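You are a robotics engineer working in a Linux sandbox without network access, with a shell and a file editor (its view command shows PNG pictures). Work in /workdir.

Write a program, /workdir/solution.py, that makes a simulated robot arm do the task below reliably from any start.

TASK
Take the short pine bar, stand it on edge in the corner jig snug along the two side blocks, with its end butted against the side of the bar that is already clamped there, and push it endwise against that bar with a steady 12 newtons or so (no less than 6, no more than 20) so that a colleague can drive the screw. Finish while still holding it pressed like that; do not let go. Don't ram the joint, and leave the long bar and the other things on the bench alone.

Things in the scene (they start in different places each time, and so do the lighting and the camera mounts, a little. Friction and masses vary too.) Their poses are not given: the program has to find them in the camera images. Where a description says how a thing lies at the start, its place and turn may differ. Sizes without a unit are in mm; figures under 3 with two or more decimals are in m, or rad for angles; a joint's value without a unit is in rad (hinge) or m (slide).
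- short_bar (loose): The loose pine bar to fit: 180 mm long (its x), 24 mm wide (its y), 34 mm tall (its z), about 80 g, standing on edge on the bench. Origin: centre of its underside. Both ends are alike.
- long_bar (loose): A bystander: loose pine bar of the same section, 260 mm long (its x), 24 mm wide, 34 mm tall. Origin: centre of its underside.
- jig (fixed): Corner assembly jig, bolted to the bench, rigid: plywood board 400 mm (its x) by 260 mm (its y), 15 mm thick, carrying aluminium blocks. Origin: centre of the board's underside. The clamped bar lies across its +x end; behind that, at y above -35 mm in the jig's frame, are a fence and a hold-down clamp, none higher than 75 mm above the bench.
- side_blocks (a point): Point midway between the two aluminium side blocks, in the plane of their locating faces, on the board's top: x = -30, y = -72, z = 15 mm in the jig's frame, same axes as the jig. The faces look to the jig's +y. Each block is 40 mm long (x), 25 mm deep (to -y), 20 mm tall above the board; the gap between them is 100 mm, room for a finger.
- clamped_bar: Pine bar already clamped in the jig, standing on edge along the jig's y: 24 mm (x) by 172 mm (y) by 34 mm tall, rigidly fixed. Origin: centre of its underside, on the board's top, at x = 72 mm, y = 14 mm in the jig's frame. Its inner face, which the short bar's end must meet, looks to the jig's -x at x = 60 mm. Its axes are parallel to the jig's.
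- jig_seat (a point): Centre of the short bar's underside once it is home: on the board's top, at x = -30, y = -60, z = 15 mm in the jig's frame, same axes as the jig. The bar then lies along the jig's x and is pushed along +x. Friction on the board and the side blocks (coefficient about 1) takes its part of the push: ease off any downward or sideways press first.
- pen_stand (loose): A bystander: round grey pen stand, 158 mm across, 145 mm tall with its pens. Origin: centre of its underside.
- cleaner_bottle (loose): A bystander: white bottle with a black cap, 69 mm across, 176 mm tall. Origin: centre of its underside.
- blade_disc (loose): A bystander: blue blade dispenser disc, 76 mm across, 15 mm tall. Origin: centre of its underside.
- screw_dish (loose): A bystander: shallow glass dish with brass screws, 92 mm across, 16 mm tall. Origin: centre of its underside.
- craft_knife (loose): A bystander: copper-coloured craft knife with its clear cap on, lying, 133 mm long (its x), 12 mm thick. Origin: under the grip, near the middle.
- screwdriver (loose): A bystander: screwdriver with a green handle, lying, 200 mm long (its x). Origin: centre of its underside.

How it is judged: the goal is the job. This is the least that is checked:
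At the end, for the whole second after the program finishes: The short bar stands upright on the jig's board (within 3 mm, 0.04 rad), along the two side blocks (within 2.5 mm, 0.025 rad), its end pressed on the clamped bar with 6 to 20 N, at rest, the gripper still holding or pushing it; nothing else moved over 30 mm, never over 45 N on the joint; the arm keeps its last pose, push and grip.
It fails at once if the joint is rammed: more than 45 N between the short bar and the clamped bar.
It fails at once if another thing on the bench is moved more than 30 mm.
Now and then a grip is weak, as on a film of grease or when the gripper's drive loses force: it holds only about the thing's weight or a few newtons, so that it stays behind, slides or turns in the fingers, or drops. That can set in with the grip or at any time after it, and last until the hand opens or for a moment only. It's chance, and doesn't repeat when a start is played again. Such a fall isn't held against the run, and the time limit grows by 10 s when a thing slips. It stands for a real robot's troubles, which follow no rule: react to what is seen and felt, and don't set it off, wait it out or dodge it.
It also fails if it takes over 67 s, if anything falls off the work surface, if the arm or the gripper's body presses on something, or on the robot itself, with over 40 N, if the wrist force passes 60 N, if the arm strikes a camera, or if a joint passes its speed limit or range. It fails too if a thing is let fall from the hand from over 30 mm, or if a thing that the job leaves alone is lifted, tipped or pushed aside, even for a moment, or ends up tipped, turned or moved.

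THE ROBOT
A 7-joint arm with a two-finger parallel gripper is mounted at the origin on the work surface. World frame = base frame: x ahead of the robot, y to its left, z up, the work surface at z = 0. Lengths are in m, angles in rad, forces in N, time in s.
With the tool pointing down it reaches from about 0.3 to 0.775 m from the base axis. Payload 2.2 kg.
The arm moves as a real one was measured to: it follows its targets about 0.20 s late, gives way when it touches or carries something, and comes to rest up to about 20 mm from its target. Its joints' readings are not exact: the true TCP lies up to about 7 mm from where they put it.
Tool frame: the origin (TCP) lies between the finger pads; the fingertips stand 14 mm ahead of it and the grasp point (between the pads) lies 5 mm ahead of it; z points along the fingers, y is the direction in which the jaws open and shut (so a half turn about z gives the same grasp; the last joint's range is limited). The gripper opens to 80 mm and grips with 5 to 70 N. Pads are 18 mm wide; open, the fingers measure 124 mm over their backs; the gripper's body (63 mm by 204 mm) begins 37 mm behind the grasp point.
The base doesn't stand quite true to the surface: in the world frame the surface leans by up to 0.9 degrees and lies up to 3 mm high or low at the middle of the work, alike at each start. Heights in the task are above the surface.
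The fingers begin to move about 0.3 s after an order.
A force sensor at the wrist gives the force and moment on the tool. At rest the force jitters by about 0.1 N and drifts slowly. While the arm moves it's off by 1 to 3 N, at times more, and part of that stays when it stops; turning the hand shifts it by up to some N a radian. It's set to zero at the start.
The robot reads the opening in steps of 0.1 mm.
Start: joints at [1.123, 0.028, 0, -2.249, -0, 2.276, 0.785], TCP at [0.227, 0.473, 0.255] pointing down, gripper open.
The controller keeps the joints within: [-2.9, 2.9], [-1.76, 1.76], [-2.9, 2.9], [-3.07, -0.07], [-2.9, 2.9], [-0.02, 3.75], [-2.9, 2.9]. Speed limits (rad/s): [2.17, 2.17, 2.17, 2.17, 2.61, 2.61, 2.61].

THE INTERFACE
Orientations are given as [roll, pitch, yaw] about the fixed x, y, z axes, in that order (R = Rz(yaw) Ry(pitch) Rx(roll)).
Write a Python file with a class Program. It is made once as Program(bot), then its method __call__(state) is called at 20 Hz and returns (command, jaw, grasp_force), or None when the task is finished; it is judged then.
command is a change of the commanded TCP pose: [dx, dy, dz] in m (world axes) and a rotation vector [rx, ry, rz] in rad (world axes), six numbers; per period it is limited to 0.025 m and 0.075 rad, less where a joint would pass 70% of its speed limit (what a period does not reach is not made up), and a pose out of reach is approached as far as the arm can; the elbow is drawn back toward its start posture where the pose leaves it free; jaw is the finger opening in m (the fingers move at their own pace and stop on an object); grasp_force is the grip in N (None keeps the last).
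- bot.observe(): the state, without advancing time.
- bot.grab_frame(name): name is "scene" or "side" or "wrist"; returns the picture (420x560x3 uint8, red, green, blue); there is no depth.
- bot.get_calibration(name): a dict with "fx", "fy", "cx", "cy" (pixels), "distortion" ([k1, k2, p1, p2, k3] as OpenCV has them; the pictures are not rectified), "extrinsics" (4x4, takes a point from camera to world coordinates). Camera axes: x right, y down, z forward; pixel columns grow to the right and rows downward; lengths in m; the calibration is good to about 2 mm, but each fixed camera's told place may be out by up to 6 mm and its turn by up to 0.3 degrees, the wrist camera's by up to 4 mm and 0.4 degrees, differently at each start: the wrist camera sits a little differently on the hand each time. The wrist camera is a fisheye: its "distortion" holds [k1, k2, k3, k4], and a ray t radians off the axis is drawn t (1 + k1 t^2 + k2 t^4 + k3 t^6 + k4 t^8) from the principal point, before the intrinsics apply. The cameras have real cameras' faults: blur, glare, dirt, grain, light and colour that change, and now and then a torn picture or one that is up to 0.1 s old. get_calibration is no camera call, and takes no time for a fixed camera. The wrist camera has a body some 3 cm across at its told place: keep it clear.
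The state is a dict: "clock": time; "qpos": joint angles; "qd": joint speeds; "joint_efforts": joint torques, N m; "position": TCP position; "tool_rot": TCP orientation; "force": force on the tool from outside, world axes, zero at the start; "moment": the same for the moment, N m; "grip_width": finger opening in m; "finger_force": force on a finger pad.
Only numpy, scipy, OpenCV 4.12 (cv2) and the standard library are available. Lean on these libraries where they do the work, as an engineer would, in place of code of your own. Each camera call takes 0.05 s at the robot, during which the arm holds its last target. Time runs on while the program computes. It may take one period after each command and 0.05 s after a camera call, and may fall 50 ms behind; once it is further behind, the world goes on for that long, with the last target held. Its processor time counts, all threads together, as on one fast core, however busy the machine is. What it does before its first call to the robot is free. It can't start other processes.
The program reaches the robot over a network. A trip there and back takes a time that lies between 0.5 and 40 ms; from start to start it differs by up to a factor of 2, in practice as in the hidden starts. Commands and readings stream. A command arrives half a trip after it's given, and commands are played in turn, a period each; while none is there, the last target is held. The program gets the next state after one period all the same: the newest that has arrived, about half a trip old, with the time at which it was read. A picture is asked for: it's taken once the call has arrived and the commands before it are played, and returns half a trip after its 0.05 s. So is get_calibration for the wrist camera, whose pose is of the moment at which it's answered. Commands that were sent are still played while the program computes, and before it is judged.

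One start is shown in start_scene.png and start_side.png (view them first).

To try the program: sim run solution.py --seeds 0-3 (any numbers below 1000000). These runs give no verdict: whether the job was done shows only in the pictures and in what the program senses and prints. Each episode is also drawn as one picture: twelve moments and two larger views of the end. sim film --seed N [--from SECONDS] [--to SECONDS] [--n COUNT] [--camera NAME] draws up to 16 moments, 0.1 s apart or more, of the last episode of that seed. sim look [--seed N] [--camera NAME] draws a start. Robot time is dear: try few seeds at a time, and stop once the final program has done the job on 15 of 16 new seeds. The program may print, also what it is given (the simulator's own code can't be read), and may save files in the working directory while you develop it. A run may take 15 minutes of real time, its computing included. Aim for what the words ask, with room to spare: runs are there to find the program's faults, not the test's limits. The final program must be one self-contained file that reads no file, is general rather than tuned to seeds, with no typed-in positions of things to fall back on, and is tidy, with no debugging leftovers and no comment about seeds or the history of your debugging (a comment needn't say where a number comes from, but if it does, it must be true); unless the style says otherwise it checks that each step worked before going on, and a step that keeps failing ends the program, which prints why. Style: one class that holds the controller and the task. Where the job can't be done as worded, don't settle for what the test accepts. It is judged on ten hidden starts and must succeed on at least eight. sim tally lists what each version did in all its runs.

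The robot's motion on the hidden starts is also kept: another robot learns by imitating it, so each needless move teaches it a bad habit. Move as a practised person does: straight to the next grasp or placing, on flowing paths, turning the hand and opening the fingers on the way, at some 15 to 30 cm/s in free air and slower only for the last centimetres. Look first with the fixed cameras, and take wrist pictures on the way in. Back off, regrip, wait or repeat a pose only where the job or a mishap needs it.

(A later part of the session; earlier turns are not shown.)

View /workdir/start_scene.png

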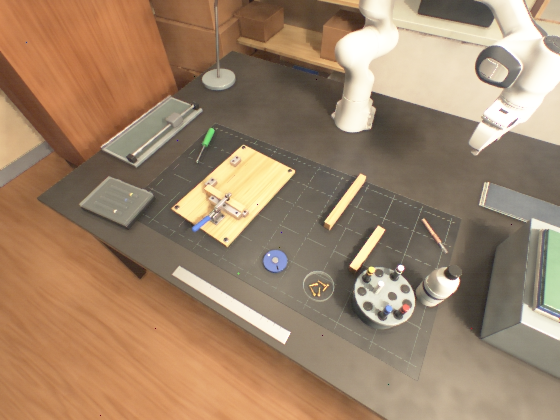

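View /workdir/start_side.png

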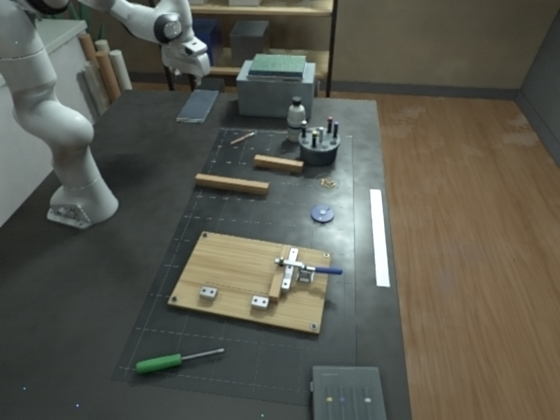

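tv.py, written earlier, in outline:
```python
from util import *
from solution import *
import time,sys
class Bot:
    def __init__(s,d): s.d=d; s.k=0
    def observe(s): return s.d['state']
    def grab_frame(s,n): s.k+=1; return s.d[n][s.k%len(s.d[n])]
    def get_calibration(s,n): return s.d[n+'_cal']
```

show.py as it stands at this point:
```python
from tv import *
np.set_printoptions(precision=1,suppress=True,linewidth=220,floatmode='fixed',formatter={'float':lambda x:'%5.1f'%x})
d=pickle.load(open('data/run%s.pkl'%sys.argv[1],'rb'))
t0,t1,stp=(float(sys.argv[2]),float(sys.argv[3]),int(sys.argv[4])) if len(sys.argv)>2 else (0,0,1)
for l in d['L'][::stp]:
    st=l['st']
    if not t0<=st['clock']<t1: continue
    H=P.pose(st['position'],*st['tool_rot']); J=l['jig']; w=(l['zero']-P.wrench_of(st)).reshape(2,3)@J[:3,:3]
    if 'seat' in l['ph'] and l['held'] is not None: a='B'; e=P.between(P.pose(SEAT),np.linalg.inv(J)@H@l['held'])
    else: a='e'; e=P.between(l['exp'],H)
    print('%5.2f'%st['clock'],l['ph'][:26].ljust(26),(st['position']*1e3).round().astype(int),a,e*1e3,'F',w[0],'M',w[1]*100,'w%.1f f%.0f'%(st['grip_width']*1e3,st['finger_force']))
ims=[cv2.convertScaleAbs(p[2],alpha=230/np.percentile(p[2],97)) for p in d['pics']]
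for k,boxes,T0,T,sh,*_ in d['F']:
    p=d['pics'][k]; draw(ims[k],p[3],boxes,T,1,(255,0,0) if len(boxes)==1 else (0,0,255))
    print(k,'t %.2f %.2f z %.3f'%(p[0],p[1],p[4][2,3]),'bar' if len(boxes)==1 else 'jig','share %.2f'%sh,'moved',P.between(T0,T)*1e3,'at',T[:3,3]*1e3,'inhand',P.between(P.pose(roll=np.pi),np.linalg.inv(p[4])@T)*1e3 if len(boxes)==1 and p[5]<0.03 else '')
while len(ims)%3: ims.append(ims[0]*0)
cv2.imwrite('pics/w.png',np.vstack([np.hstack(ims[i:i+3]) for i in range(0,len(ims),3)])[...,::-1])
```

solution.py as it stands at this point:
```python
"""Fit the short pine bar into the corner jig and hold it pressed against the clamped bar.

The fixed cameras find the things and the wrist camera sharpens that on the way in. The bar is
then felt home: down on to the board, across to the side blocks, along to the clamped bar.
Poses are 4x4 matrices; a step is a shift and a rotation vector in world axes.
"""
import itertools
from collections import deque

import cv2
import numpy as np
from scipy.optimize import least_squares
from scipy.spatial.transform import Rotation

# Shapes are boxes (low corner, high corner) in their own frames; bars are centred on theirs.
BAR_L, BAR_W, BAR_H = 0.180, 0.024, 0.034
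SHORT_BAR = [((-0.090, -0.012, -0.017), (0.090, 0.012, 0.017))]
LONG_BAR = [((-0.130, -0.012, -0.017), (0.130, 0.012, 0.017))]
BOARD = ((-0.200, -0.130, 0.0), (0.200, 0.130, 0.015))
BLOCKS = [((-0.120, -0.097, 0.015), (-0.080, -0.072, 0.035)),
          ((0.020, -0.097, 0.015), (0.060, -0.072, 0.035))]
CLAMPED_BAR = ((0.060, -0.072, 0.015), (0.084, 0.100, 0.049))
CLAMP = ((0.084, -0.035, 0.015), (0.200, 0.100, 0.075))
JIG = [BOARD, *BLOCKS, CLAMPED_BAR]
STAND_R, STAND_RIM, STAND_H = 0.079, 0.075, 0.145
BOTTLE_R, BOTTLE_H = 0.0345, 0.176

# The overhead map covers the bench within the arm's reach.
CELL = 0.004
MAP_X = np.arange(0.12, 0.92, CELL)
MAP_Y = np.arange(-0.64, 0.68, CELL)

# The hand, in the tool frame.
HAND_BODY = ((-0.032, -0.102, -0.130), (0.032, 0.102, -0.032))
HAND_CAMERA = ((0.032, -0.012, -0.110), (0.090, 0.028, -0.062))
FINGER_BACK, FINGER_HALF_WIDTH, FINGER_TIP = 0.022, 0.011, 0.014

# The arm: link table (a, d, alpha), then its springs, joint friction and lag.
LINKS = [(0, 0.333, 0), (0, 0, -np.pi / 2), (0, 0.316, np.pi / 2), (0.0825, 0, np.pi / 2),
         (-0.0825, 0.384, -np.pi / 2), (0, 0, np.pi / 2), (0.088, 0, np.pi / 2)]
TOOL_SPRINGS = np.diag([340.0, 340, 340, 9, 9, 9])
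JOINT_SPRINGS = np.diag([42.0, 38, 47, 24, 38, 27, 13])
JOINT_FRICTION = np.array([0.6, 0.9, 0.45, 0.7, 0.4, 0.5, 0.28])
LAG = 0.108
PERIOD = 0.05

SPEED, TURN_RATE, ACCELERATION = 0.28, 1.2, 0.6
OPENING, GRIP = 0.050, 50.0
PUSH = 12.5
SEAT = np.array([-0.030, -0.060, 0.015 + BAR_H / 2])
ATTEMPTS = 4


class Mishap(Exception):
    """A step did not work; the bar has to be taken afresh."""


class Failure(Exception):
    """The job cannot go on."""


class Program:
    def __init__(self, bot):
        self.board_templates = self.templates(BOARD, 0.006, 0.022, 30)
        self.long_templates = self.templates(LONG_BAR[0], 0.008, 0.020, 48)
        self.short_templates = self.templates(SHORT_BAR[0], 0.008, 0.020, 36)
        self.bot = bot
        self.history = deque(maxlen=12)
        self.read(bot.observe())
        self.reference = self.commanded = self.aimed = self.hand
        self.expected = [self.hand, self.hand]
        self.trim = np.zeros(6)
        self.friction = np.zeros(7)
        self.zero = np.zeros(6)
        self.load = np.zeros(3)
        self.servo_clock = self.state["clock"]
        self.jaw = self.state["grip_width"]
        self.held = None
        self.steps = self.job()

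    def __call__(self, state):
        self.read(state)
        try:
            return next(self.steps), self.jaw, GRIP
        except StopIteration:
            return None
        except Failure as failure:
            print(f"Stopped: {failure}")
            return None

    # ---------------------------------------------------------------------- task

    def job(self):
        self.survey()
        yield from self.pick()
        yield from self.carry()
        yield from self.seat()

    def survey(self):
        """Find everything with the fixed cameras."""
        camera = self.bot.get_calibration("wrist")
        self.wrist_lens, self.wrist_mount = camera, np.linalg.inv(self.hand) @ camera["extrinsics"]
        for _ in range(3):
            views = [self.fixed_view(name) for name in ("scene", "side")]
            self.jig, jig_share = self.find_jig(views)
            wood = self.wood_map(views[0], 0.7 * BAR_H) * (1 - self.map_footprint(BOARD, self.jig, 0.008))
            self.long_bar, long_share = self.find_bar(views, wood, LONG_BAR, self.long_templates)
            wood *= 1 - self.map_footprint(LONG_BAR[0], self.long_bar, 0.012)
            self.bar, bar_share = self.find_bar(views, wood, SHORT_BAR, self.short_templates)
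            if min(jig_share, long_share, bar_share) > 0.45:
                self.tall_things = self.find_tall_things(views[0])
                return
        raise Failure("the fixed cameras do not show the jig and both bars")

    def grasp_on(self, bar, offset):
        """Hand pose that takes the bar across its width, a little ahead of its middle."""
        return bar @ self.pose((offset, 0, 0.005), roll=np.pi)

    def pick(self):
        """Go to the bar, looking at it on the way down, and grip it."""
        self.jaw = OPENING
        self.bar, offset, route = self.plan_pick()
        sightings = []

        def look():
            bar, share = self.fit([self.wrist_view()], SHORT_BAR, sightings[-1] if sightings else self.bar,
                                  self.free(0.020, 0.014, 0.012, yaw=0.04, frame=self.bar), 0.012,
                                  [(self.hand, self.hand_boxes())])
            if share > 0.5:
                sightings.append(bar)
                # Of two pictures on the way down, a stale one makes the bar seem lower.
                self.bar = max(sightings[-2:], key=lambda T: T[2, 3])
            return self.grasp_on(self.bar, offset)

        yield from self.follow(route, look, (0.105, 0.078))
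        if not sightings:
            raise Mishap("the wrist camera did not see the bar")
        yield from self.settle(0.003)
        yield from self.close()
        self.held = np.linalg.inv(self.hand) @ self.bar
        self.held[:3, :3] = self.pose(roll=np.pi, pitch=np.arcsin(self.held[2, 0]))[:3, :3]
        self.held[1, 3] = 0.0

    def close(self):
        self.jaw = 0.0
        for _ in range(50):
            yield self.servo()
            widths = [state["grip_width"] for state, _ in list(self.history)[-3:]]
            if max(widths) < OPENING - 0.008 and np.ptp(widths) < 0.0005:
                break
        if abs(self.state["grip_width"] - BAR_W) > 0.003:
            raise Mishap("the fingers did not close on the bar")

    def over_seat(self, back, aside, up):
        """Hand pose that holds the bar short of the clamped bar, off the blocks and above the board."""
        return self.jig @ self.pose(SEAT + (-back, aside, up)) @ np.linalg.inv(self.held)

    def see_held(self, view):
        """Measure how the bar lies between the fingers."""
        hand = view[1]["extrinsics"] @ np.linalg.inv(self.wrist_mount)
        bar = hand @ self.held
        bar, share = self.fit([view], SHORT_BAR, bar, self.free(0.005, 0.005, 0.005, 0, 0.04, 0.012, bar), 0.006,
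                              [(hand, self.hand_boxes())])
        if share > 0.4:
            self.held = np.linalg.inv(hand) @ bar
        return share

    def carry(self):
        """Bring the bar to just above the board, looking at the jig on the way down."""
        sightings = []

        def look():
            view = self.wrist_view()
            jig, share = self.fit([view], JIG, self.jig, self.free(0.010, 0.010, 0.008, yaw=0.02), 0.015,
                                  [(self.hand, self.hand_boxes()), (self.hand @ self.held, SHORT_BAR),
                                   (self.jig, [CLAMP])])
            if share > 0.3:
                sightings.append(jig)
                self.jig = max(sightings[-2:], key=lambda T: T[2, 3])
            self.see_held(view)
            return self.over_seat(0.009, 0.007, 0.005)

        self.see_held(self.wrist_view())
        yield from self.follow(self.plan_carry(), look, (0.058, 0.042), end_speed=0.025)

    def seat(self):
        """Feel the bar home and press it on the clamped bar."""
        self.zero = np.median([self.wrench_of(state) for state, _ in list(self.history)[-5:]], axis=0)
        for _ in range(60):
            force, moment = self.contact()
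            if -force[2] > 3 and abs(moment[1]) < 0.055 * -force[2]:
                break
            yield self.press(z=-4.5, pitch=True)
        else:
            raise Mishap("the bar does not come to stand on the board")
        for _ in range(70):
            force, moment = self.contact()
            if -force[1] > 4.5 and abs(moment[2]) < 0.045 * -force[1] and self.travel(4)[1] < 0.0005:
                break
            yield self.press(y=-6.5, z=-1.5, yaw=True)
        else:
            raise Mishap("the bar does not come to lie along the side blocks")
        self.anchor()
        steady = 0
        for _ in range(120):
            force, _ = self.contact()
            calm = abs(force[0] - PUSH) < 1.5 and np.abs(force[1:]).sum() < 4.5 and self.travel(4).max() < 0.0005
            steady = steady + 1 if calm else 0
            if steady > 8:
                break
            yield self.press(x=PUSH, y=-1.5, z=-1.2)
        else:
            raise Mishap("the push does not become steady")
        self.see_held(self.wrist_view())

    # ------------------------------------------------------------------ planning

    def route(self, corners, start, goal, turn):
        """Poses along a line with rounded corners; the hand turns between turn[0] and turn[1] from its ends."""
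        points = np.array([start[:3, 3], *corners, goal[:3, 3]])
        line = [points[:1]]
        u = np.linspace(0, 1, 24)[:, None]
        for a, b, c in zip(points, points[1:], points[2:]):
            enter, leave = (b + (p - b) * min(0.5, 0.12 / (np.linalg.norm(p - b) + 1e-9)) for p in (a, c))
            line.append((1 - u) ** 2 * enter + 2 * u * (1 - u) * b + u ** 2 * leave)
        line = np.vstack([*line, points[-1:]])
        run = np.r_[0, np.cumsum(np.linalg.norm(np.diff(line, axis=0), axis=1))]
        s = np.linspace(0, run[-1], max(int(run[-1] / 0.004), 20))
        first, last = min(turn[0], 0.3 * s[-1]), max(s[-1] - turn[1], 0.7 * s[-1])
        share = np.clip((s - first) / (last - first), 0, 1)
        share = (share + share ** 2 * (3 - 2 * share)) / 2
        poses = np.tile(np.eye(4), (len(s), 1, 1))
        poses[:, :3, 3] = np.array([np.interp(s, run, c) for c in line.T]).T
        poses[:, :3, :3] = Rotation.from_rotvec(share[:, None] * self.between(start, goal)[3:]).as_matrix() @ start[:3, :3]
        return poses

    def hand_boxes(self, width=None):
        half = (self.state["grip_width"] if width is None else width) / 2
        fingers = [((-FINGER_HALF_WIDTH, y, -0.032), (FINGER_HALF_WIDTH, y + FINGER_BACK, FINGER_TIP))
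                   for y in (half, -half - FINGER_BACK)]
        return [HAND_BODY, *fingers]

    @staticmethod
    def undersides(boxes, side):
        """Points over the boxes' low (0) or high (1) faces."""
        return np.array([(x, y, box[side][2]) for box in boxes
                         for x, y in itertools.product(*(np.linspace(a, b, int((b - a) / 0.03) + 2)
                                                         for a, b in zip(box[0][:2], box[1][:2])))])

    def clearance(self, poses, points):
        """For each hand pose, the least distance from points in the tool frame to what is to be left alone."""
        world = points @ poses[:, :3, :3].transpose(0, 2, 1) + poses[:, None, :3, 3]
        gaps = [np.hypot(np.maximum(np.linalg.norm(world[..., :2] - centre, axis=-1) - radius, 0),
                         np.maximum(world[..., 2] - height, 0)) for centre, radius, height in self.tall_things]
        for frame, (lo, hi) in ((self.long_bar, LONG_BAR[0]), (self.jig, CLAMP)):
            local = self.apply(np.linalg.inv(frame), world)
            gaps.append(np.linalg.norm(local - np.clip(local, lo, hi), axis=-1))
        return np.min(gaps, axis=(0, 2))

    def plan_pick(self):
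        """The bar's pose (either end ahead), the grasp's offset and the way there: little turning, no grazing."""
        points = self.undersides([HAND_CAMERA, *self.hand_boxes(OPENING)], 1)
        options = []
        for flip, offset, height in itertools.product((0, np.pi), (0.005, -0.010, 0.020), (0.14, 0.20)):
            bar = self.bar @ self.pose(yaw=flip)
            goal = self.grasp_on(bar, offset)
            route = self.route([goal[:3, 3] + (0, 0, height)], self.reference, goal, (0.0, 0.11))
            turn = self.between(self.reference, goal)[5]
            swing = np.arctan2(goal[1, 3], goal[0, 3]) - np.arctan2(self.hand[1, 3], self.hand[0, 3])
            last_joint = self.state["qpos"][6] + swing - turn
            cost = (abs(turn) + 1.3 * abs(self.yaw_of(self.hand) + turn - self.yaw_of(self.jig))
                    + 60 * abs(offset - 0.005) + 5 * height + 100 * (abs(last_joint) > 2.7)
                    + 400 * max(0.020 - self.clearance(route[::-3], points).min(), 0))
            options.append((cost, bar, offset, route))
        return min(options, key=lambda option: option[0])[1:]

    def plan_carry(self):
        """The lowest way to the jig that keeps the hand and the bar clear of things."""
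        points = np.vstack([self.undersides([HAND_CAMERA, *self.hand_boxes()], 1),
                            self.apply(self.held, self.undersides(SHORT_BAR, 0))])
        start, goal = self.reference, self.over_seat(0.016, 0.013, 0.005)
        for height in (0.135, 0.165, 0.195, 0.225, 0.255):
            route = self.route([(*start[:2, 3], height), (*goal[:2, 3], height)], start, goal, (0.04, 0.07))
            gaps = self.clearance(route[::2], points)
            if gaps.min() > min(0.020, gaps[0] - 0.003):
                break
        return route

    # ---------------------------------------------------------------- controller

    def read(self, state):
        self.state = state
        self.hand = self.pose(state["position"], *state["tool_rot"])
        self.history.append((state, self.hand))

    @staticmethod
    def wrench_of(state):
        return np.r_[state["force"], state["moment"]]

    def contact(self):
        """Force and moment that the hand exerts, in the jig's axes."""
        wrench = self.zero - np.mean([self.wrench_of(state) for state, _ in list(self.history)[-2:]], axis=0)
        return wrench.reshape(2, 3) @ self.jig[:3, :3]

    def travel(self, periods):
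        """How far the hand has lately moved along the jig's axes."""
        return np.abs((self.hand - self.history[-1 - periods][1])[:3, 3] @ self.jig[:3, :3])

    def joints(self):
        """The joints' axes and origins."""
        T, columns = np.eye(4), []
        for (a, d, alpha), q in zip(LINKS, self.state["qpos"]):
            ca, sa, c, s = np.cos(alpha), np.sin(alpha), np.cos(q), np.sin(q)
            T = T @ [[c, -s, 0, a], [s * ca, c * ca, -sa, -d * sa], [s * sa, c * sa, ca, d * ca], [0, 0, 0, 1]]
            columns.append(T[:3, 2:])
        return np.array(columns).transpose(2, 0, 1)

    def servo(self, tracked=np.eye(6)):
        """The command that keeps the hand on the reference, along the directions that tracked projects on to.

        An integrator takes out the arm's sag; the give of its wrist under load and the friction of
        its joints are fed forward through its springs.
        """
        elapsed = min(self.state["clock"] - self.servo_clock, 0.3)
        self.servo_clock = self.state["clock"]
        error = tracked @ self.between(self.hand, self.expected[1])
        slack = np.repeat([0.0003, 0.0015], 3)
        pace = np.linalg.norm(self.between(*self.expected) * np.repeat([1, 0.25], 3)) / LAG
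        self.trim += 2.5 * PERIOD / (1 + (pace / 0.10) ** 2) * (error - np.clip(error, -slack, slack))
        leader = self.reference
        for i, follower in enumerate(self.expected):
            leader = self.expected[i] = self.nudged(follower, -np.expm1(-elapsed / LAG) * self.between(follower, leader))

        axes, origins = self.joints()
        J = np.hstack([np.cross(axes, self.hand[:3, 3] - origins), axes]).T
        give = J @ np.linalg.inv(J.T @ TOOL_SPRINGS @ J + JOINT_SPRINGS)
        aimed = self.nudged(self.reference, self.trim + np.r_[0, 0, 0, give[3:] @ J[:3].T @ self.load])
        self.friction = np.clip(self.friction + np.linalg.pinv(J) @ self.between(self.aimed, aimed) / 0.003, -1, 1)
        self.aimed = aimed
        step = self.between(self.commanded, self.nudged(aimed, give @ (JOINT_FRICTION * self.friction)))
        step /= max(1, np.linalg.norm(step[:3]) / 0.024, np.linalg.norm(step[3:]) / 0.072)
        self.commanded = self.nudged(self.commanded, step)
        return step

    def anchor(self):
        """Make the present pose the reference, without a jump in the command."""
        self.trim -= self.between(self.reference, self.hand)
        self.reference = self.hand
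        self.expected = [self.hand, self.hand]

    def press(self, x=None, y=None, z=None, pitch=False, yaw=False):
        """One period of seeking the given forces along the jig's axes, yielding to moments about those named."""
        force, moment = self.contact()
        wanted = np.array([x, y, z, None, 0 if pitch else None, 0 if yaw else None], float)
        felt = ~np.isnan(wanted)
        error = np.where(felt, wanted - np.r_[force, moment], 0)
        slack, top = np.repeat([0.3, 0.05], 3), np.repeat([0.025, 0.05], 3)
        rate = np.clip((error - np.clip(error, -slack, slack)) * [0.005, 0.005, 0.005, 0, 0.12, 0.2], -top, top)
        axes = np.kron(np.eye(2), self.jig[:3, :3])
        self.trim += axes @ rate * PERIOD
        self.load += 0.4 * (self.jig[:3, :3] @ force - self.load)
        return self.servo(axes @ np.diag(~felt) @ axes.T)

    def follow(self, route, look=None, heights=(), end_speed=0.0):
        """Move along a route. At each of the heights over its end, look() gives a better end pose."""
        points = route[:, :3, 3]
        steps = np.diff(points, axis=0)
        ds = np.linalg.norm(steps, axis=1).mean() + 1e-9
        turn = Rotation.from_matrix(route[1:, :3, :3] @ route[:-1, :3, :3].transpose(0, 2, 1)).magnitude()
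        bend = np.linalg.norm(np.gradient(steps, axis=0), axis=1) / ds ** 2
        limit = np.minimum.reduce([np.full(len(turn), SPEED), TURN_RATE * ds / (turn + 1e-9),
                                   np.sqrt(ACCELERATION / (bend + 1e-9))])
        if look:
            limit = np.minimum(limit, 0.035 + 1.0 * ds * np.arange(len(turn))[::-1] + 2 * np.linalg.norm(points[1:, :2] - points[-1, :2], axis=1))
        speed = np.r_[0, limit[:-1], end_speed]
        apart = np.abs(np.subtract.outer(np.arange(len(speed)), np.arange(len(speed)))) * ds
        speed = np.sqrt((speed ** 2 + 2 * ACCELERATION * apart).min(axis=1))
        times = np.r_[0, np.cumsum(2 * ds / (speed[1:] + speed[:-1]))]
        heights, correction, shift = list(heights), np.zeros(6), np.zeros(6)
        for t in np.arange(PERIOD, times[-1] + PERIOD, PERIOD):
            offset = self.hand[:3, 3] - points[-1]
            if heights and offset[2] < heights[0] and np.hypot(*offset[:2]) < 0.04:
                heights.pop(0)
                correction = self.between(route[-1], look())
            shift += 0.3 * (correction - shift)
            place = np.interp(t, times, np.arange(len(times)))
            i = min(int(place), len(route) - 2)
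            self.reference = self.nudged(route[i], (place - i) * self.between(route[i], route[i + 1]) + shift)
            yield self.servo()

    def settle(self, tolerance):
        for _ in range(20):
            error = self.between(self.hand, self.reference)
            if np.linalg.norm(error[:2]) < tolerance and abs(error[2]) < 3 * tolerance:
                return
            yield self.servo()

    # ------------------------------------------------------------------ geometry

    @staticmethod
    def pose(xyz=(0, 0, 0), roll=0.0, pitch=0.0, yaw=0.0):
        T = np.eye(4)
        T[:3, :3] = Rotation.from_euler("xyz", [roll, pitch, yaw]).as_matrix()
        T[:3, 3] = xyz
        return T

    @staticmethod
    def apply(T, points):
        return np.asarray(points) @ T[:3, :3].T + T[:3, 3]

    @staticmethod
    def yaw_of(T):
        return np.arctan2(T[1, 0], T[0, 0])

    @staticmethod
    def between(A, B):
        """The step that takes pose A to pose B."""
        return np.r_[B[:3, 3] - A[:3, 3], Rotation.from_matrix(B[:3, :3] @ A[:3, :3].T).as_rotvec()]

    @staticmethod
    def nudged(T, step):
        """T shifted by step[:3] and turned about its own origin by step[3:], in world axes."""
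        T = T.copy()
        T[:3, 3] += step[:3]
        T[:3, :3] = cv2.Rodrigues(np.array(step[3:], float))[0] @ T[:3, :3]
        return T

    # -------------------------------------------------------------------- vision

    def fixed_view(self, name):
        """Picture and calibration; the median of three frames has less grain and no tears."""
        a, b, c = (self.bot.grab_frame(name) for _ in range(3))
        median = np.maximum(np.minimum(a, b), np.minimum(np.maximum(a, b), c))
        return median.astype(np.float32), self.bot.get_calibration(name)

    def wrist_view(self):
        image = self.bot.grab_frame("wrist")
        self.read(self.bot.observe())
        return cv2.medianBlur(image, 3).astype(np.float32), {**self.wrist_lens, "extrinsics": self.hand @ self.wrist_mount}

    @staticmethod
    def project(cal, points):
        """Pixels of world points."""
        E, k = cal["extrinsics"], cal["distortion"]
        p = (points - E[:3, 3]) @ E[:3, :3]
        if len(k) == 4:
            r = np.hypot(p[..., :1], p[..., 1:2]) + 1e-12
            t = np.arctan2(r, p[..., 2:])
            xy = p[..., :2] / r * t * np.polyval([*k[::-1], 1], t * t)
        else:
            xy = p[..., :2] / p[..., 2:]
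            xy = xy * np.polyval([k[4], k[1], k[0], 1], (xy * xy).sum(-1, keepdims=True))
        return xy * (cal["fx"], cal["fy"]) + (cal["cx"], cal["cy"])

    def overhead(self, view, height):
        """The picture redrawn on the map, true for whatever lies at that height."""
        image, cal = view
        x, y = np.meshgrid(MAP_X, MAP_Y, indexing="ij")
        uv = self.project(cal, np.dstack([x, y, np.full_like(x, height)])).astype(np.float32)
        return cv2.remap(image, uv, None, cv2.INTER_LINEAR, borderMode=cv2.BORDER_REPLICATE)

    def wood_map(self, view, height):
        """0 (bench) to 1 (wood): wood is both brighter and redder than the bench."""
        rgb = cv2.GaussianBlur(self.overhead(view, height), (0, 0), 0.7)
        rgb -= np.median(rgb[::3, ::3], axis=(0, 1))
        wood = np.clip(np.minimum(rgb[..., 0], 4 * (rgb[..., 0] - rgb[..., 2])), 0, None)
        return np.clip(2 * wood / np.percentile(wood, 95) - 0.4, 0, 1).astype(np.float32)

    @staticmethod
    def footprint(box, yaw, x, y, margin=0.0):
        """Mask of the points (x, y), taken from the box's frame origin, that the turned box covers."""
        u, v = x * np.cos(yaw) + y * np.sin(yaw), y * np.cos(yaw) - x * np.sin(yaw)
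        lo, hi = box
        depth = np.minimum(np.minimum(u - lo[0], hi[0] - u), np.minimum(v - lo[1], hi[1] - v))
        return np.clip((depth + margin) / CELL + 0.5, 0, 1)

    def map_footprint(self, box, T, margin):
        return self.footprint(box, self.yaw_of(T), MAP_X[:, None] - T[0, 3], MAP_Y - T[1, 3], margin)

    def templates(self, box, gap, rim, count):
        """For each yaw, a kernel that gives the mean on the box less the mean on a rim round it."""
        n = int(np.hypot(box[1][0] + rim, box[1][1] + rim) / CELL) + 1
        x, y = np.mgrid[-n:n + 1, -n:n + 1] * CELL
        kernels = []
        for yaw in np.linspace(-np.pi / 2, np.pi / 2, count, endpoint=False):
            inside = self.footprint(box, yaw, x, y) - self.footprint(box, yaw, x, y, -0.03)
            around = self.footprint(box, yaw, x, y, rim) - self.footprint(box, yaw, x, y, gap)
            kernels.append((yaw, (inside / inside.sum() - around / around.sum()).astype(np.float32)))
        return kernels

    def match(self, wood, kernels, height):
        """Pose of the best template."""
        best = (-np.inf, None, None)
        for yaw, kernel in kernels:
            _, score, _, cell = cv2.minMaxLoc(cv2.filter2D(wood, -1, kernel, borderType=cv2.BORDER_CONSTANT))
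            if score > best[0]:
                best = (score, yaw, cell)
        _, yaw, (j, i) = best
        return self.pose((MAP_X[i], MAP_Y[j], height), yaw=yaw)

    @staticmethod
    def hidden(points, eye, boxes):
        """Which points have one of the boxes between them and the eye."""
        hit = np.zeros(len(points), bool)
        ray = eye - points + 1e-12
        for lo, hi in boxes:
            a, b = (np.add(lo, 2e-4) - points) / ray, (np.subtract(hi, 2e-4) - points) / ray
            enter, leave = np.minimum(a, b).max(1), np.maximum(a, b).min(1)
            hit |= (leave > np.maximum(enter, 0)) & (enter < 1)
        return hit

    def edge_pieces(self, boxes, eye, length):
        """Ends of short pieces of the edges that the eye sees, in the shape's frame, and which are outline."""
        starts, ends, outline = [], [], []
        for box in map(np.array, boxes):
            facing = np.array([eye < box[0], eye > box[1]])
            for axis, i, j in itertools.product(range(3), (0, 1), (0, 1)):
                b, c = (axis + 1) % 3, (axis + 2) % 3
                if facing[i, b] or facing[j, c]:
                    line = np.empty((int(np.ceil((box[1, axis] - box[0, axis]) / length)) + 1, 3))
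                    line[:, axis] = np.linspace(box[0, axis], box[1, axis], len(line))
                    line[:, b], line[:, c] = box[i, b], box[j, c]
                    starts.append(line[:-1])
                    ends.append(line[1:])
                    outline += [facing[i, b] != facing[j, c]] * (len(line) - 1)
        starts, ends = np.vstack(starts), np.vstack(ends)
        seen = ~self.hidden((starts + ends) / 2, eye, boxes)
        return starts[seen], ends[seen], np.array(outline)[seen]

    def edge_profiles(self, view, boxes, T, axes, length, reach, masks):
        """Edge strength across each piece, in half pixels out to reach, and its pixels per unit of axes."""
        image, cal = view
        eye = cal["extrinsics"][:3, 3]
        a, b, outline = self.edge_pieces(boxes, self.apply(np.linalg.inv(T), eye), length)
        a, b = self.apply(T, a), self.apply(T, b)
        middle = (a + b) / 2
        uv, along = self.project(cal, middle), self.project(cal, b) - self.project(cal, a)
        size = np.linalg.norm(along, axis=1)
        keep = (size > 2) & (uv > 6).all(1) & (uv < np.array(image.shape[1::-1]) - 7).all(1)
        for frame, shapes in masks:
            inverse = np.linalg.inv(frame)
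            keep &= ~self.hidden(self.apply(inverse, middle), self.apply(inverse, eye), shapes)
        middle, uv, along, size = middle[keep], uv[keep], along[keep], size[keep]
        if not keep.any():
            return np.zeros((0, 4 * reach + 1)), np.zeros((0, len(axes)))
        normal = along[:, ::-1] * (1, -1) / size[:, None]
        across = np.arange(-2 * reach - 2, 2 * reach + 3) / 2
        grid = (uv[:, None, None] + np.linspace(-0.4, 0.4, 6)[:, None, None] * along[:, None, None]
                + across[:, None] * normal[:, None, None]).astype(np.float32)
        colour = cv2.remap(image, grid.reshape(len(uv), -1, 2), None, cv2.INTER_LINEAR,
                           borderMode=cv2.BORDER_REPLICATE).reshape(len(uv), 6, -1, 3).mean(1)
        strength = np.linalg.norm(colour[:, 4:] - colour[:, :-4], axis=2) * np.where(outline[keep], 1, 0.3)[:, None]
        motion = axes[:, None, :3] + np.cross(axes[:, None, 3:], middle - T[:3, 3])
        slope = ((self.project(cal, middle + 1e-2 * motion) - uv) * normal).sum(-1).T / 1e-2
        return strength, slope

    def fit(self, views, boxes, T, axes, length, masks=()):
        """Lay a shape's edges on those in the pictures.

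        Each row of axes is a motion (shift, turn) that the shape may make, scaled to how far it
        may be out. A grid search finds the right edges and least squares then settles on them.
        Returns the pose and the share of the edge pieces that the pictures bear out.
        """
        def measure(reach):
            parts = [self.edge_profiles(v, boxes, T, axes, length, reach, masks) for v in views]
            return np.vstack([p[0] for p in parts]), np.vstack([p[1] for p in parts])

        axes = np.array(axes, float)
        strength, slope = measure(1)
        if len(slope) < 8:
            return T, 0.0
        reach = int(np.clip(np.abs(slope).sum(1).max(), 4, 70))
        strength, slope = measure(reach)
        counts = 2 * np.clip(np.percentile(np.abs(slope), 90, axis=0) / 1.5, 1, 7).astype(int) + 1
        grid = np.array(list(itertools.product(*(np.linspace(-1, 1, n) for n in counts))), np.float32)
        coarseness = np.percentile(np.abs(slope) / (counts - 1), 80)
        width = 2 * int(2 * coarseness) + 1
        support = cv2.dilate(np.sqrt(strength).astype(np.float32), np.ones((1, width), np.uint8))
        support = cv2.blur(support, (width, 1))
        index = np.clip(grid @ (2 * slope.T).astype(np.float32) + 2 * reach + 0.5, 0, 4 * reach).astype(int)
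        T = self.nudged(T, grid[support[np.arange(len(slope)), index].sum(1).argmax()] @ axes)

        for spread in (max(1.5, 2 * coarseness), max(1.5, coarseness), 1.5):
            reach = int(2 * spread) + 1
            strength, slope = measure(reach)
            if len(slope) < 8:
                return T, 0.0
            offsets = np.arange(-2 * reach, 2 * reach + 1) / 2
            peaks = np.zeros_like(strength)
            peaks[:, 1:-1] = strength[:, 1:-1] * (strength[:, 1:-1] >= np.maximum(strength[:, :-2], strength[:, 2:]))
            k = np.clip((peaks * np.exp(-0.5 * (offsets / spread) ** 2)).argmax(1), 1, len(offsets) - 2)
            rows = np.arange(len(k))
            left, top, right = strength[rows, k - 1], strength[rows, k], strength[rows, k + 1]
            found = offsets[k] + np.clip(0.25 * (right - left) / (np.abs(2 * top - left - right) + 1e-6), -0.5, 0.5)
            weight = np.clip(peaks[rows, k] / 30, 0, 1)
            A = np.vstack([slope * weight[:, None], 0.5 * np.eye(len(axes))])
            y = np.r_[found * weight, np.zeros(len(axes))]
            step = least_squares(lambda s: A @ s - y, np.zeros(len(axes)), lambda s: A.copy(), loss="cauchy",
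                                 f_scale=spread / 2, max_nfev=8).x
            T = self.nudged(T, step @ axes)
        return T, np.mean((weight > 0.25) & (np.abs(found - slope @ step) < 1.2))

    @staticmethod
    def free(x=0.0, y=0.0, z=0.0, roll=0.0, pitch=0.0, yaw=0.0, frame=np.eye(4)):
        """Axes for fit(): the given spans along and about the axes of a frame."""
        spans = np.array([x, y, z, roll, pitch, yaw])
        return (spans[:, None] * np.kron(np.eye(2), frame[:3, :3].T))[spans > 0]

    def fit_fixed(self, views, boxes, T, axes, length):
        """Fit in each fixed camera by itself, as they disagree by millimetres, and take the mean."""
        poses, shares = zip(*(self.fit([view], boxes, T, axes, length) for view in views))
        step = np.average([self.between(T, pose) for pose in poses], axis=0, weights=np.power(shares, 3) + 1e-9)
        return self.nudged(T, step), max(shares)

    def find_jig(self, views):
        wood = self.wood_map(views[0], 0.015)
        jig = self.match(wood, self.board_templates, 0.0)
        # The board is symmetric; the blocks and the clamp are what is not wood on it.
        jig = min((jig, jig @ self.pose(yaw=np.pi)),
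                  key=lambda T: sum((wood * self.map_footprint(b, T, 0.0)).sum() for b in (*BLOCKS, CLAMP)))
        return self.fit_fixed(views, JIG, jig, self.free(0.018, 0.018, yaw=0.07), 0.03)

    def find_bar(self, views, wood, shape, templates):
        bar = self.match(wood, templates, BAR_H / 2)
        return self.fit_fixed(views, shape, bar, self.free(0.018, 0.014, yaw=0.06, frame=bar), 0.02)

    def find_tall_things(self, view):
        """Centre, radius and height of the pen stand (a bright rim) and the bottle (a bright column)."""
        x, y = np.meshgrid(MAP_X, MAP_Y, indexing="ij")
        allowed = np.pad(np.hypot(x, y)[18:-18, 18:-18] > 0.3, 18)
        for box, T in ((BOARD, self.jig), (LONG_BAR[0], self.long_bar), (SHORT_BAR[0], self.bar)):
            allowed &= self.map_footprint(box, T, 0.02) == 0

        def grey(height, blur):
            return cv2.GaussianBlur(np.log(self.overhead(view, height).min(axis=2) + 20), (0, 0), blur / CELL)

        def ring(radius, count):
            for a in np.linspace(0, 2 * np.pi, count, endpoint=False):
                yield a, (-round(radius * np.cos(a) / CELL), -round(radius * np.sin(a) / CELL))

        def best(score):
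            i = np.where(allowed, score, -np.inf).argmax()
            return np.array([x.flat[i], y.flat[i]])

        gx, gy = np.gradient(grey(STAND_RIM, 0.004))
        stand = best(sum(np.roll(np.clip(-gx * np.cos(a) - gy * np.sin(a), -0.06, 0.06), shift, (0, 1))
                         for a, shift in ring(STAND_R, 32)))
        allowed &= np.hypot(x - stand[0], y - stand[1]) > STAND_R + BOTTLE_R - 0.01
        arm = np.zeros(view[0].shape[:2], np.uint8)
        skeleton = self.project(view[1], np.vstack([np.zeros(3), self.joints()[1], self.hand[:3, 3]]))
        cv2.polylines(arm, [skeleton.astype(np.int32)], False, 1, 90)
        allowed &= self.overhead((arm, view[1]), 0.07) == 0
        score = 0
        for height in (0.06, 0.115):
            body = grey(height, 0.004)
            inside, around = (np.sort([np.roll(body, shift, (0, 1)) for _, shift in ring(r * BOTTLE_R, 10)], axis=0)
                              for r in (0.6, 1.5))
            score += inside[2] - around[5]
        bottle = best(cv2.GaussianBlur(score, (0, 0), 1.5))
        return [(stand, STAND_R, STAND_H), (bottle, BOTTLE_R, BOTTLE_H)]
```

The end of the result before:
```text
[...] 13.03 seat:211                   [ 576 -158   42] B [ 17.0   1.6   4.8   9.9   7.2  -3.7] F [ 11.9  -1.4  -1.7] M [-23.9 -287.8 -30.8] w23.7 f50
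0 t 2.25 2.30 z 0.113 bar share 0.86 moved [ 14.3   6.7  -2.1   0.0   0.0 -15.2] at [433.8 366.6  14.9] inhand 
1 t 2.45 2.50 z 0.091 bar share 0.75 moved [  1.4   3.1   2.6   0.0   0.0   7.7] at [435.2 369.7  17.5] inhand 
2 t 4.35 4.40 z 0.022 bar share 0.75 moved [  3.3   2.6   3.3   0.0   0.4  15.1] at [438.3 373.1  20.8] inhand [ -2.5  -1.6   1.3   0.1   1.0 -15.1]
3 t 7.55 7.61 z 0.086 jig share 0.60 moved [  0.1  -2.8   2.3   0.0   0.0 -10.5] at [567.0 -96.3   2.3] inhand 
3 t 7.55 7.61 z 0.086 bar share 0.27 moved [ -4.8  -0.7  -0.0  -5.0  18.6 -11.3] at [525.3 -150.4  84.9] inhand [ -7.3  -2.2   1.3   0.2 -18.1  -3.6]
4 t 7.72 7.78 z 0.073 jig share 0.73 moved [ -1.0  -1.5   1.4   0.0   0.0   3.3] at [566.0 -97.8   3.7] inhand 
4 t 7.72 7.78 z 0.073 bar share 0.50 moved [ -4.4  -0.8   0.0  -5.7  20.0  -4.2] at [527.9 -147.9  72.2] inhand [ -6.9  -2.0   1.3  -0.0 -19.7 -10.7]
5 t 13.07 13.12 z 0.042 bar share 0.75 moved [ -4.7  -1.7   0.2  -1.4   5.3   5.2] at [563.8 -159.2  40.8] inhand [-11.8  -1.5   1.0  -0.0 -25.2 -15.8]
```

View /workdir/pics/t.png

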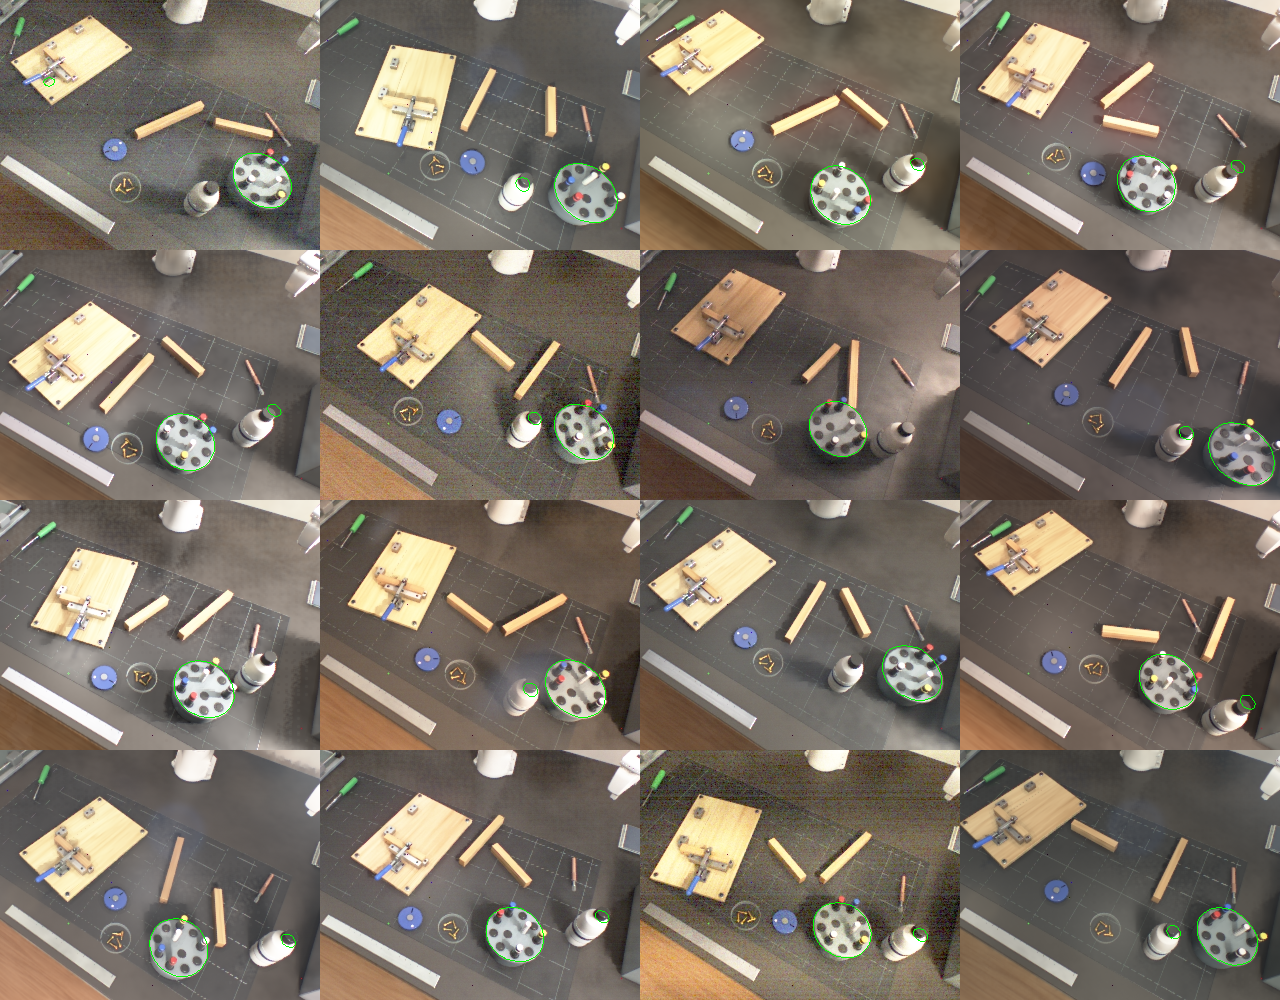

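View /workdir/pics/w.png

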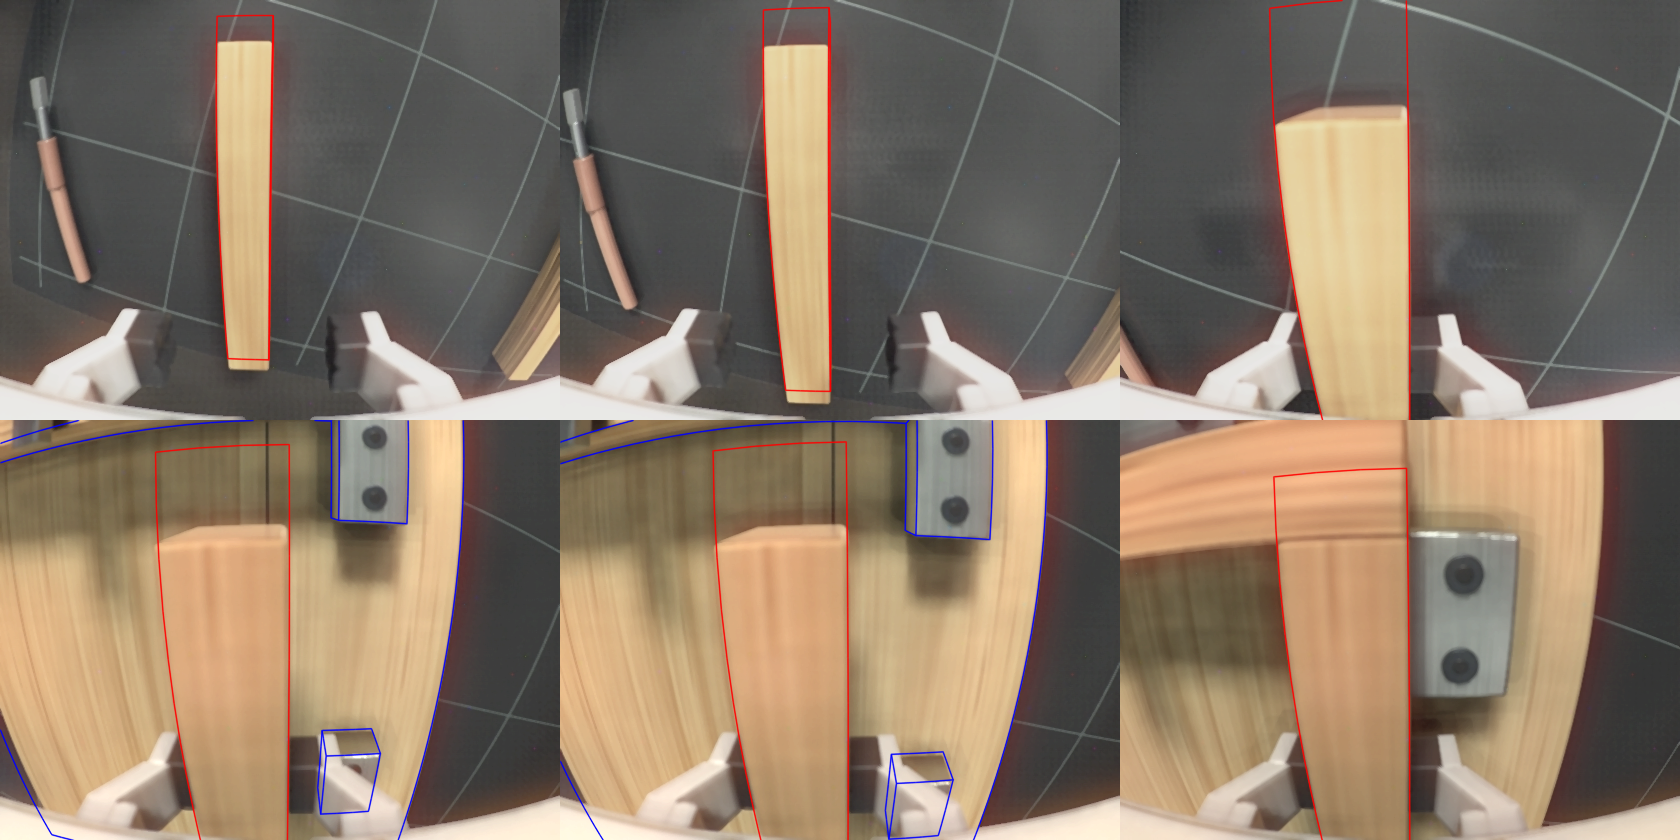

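```bash
cd /workdir; python3 - <<'E'
s=open('solution.py').read()
a=s.index('        axes = np.array(axes, float)'); b=s.index('        return T, np.mean((weight')
s=s[:a]+'''        def search(steps):
            """The best of a grid of steps along the axes, each piece's edge widened to suit the grid."""
            spacing = np.array([np.ptp(values) / max(len(values) - 1, 1) for values in steps])
            play = np.minimum(np.sqrt(slope ** 2 @ spacing ** 2), 16).astype(int)
            support = np.sqrt(strength)
            for n in np.unique(play[play > 0]):
                rows = play == n
                support[rows] = uniform_filter1d(maximum_filter1d(support[rows], 2 * n + 1), n + 1)
            grid = np.stack(np.meshgrid(*steps), -1).reshape(-1, len(steps)).astype(np.float32)
            index = np.clip(grid @ (2 * slope.T).astype(np.float32) + 2 * reach + 0.5, 0, 4 * reach).astype(np.intp)
            return grid[support.take(index + np.arange(len(slope)) * support.shape[1]).sum(1).argmax()]

        strength, slope = measure(1)
        if len(slope) < 8:
            return T, 0.0
        reach = int(np.clip(np.linalg.norm(slope, axis=1).max(), 4, 90))
        strength, slope = measure(reach)
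        counts = 2 * np.clip(np.abs(slope).max(axis=0) / 2.5, 1, 8 - len(axes) * 3 // 4).astype(int) + 1
        best = search([np.linspace(-1, 1, n) for n in counts])
        best = search([b + np.linspace(-1, 1, 5) * 1.5 / (n - 1) for b, n in zip(best, counts)])
        for i in range(len(axes)):
            best = search([np.linspace(-1.1, 1.1, 81) if j == i else [b] for j, b in enumerate(best)])
        T = self.nudged(T, best @ axes)

        for spread in (2.5, 1.5):
            reach = int(2 * spread) + 1
            strength, slope = measure(reach)
            if len(slope) < 8:
                return T, 0.0
            offsets = np.arange(-2 * reach, 2 * reach + 1) / 2
            peaks = strength * (strength == maximum_filter1d(strength, 3))
            peaks[:, [0, -1]] = 0
            k = np.clip((peaks * np.exp(-0.5 * (offsets / spread) ** 2)).argmax(1), 1, len(offsets) - 2)
            rows = np.arange(len(k))
            left, top, right = strength[rows, k - 1], strength[rows, k], strength[rows, k + 1]
            found = offsets[k] + np.clip(0.25 * (right - left) / (np.abs(2 * top - left - right) + 1e-6), -0.5, 0.5)
            weight = np.clip(peaks[rows, k] / 25, 0, 1)
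            A = np.vstack([slope * weight[:, None], 0.5 * np.eye(len(axes))])
            y = np.r_[found * weight, np.zeros(len(axes))]
            step = least_squares(lambda s: A @ s - y, np.zeros(len(axes)), lambda s: A.copy(), loss="cauchy",
                                 f_scale=spread / 2, max_nfev=6).x
            T = self.nudged(T, step @ axes)
'''+s[b:]
s=s.replace("(weight > 0.25) & (np.abs(found - slope @ step) < 1.2)","(weight > 0.2) & (np.abs(found - slope @ step) < 1.5)")
s=s.replace("from scipy.optimize","from scipy.ndimage import maximum_filter1d, uniform_filter1d\nfrom scipy.optimize")
s=s.replace('''        strength = np.linalg.norm(colour[:, 4:] - colour[:, :-4], axis=2) * np.where(outline[keep], 1, 0.3)[:, None]''','''        strength = np.linalg.norm(colour[:, 4:] - colour[:, :-4], axis=2) * np.where(outline[keep], 1, 0.4)[:, None]''')
open('solution.py','w').write(s)
E
cat > refit.py <<'E'
from tv import *
np.set_printoptions(precision=1,suppress=True,linewidth=220,formatter={'float':lambda x:'%5.1f'%x})
rng=np.random.default_rng(0)
for seed in sys.argv[1:]:
  d=pickle.load(open('data/run%s.pkl'%seed,'rb'))
  for k,boxes,T0,T,sh,axes,length,masks in d['F']:
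    p=d['pics'][k]; v=(p[2].astype(np.float32),p[3]); t=time.process_time()
    R,s=P.fit([v],boxes,T0,axes,length,masks); t=time.process_time()-t
    e=np.array([P.between(R,P.fit([v],boxes,P.nudged(R,rng.uniform(-.7,.7,len(axes))@axes),axes,length,masks)[0]) for _ in range(12)])
    print(seed,k,len(boxes),'share %.2f t %.3f'%(s,t),P.between(T0,R)*1e3,'spread',np.abs(e).max(0)*1e3)
E
python3 refit.py 1; python3 tv.py
```

```text
1 0 1 share 1.00 t 0.015 [  3.0   3.7  -2.1   0.0   0.0 -15.2] spread [ 15.3   4.0   0.1   0.0   0.0   0.3]
1 1 1 share 1.00 t 0.011 [-12.3  -0.6   2.7   0.0   0.0   9.0] spread [ 17.1   4.7   1.0   0.0   0.0   3.0]
1 2 1 share 0.67 t 0.096 [  2.4   2.2   3.7  -2.0   6.7  16.4] spread [  4.8   1.4   0.4   1.8   7.1   2.2]
1 3 4 share 0.82 t 0.033 [  0.3  -2.8   2.3   0.0   0.0 -11.5] spread [  0.5   0.8   1.4   0.0   0.0   4.1]
1 3 1 share 0.55 t 0.017 [ -5.6  -0.8   5.5   9.9 -36.3 -10.8] spread [  4.5   1.2   7.5  19.1  68.7   1.3]
1 4 4 share 0.83 t 0.050 [ -0.3  -0.5   2.8   0.0   0.0  -2.1] spread [  0.7   1.0   1.4   0.0   0.0   5.4]
1 4 1 share 0.58 t 0.013 [ -4.6  -0.9  -0.1  -4.6  16.4  -2.5] spread [  7.0   2.2   2.3  25.0  92.1  33.4]
1 5 1 share 0.88 t 0.069 [ -4.7  -1.7   0.3  -1.6   6.2   5.5] spread [  0.0   0.0   0.1   0.4   1.5   0.6]
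0 jig 0.457 -0.263 y-0.294 | L 0.532 0.191 y-0.574 | S 0.441 0.412 y1.836 -0.01 clear 0.007 carry z 0.135 t 0.77 0.01 0.00
1 jig 0.567 -0.093 y0.267 | L 0.486 0.132 y0.024 | S 0.420 0.360 y0.271 0.005 clear 0.114 carry z 0.135 t 0.84 0.01 0.00
2 jig 0.448 -0.325 y-0.243 | L 0.544 0.156 y-0.550 | S 0.421 0.315 y1.209 0.005 clear 0.047 carry z 0.135 t 0.80 0.02 0.00
3 jig 0.503 -0.231 y0.048 | L 0.423 0.109 y-0.303 | S 0.578 0.187 y1.837 0.005 clear 0.025 carry z 0.135 t 0.80 0.02 0.00
4 jig 0.600 -0.122 y-0.250 | L 0.636 0.105 y-0.196 | S 0.454 0.223 y1.165 0.005 clear 0.029 carry z 0.135 t 0.73 0.01 0.00
5 jig 0.521 -0.113 y-0.130 | L 0.453 0.311 y-0.127 | S 0.465 0.148 y1.264 0.005 clear 0.096 carry z 0.135 t 0.81 0.01 0.00
6 jig 0.446 -0.169 y-0.075 | L 0.488 0.332 y0.298 | S 0.499 0.224 y-0.259 0.005 clear 0.020 carry z 0.135 t 0.78 0.02 0.00
7 jig 0.458 -0.185 y-0.164 | L 0.500 0.151 y-0.067 | S 0.384 0.311 y0.474 0.005 clear 0.044 carry z 0.135 t 0.72 0.01 0.00
8 jig 0.550 -0.138 y0.171 | L 0.445 0.266 y-0.356 | S 0.540 0.096 y-0.397 0.005 clear 0.023 carry z 0.135 t 0.76 0.02 0.00
9 jig 0.519 -0.164 y0.169 | L 0.442 0.307 y-0.496 | S 0.550 0.116 y1.355 0.005 clear 0.082 carry z 0.135 t 0.75 0.02 0.00
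10 jig 0.565 -0.190 y-0.213 | L 0.536 0.172 y-0.000 | S 0.454 0.312 y0.786 0.005 clear 0.043 carry z 0.135 t 0.78 0.02 0.00
11 jig 0.411 -0.283 y-0.283 | L 0.395 0.456 y0.001 | S 0.571 0.215 y-1.154 0.02 clear 0.027 carry z 0.135 t 0.73 0.02 0.00
12 jig 0.591 -0.144 y-0.193 | L 0.515 0.172 y0.251 | S 0.590 0.370 y0.450 0.005 clear 0.026 carry z 0.135 t 0.75 0.02 0.00
13 jig 0.523 -0.105 y-0.146 | L 0.418 0.125 y-0.190 | S 0.476 0.251 y1.031 0.005 clear 0.065 carry z 0.135 t 0.82 0.02 0.00
14 jig 0.631 -0.167 y0.218 | L 0.445 0.268 y-0.259 | S 0.562 0.100 y1.115 0.005 clear 0.067 carry z 0.135 t 0.74 0.02 0.00
15 jig 0.517 -0.246 y-0.276 | L 0.476 0.306 y-0.020 | S 0.480 0.025 y1.492 0.005 clear 0.162 carry z 0.135 t 0.85 0.01 0.00
```

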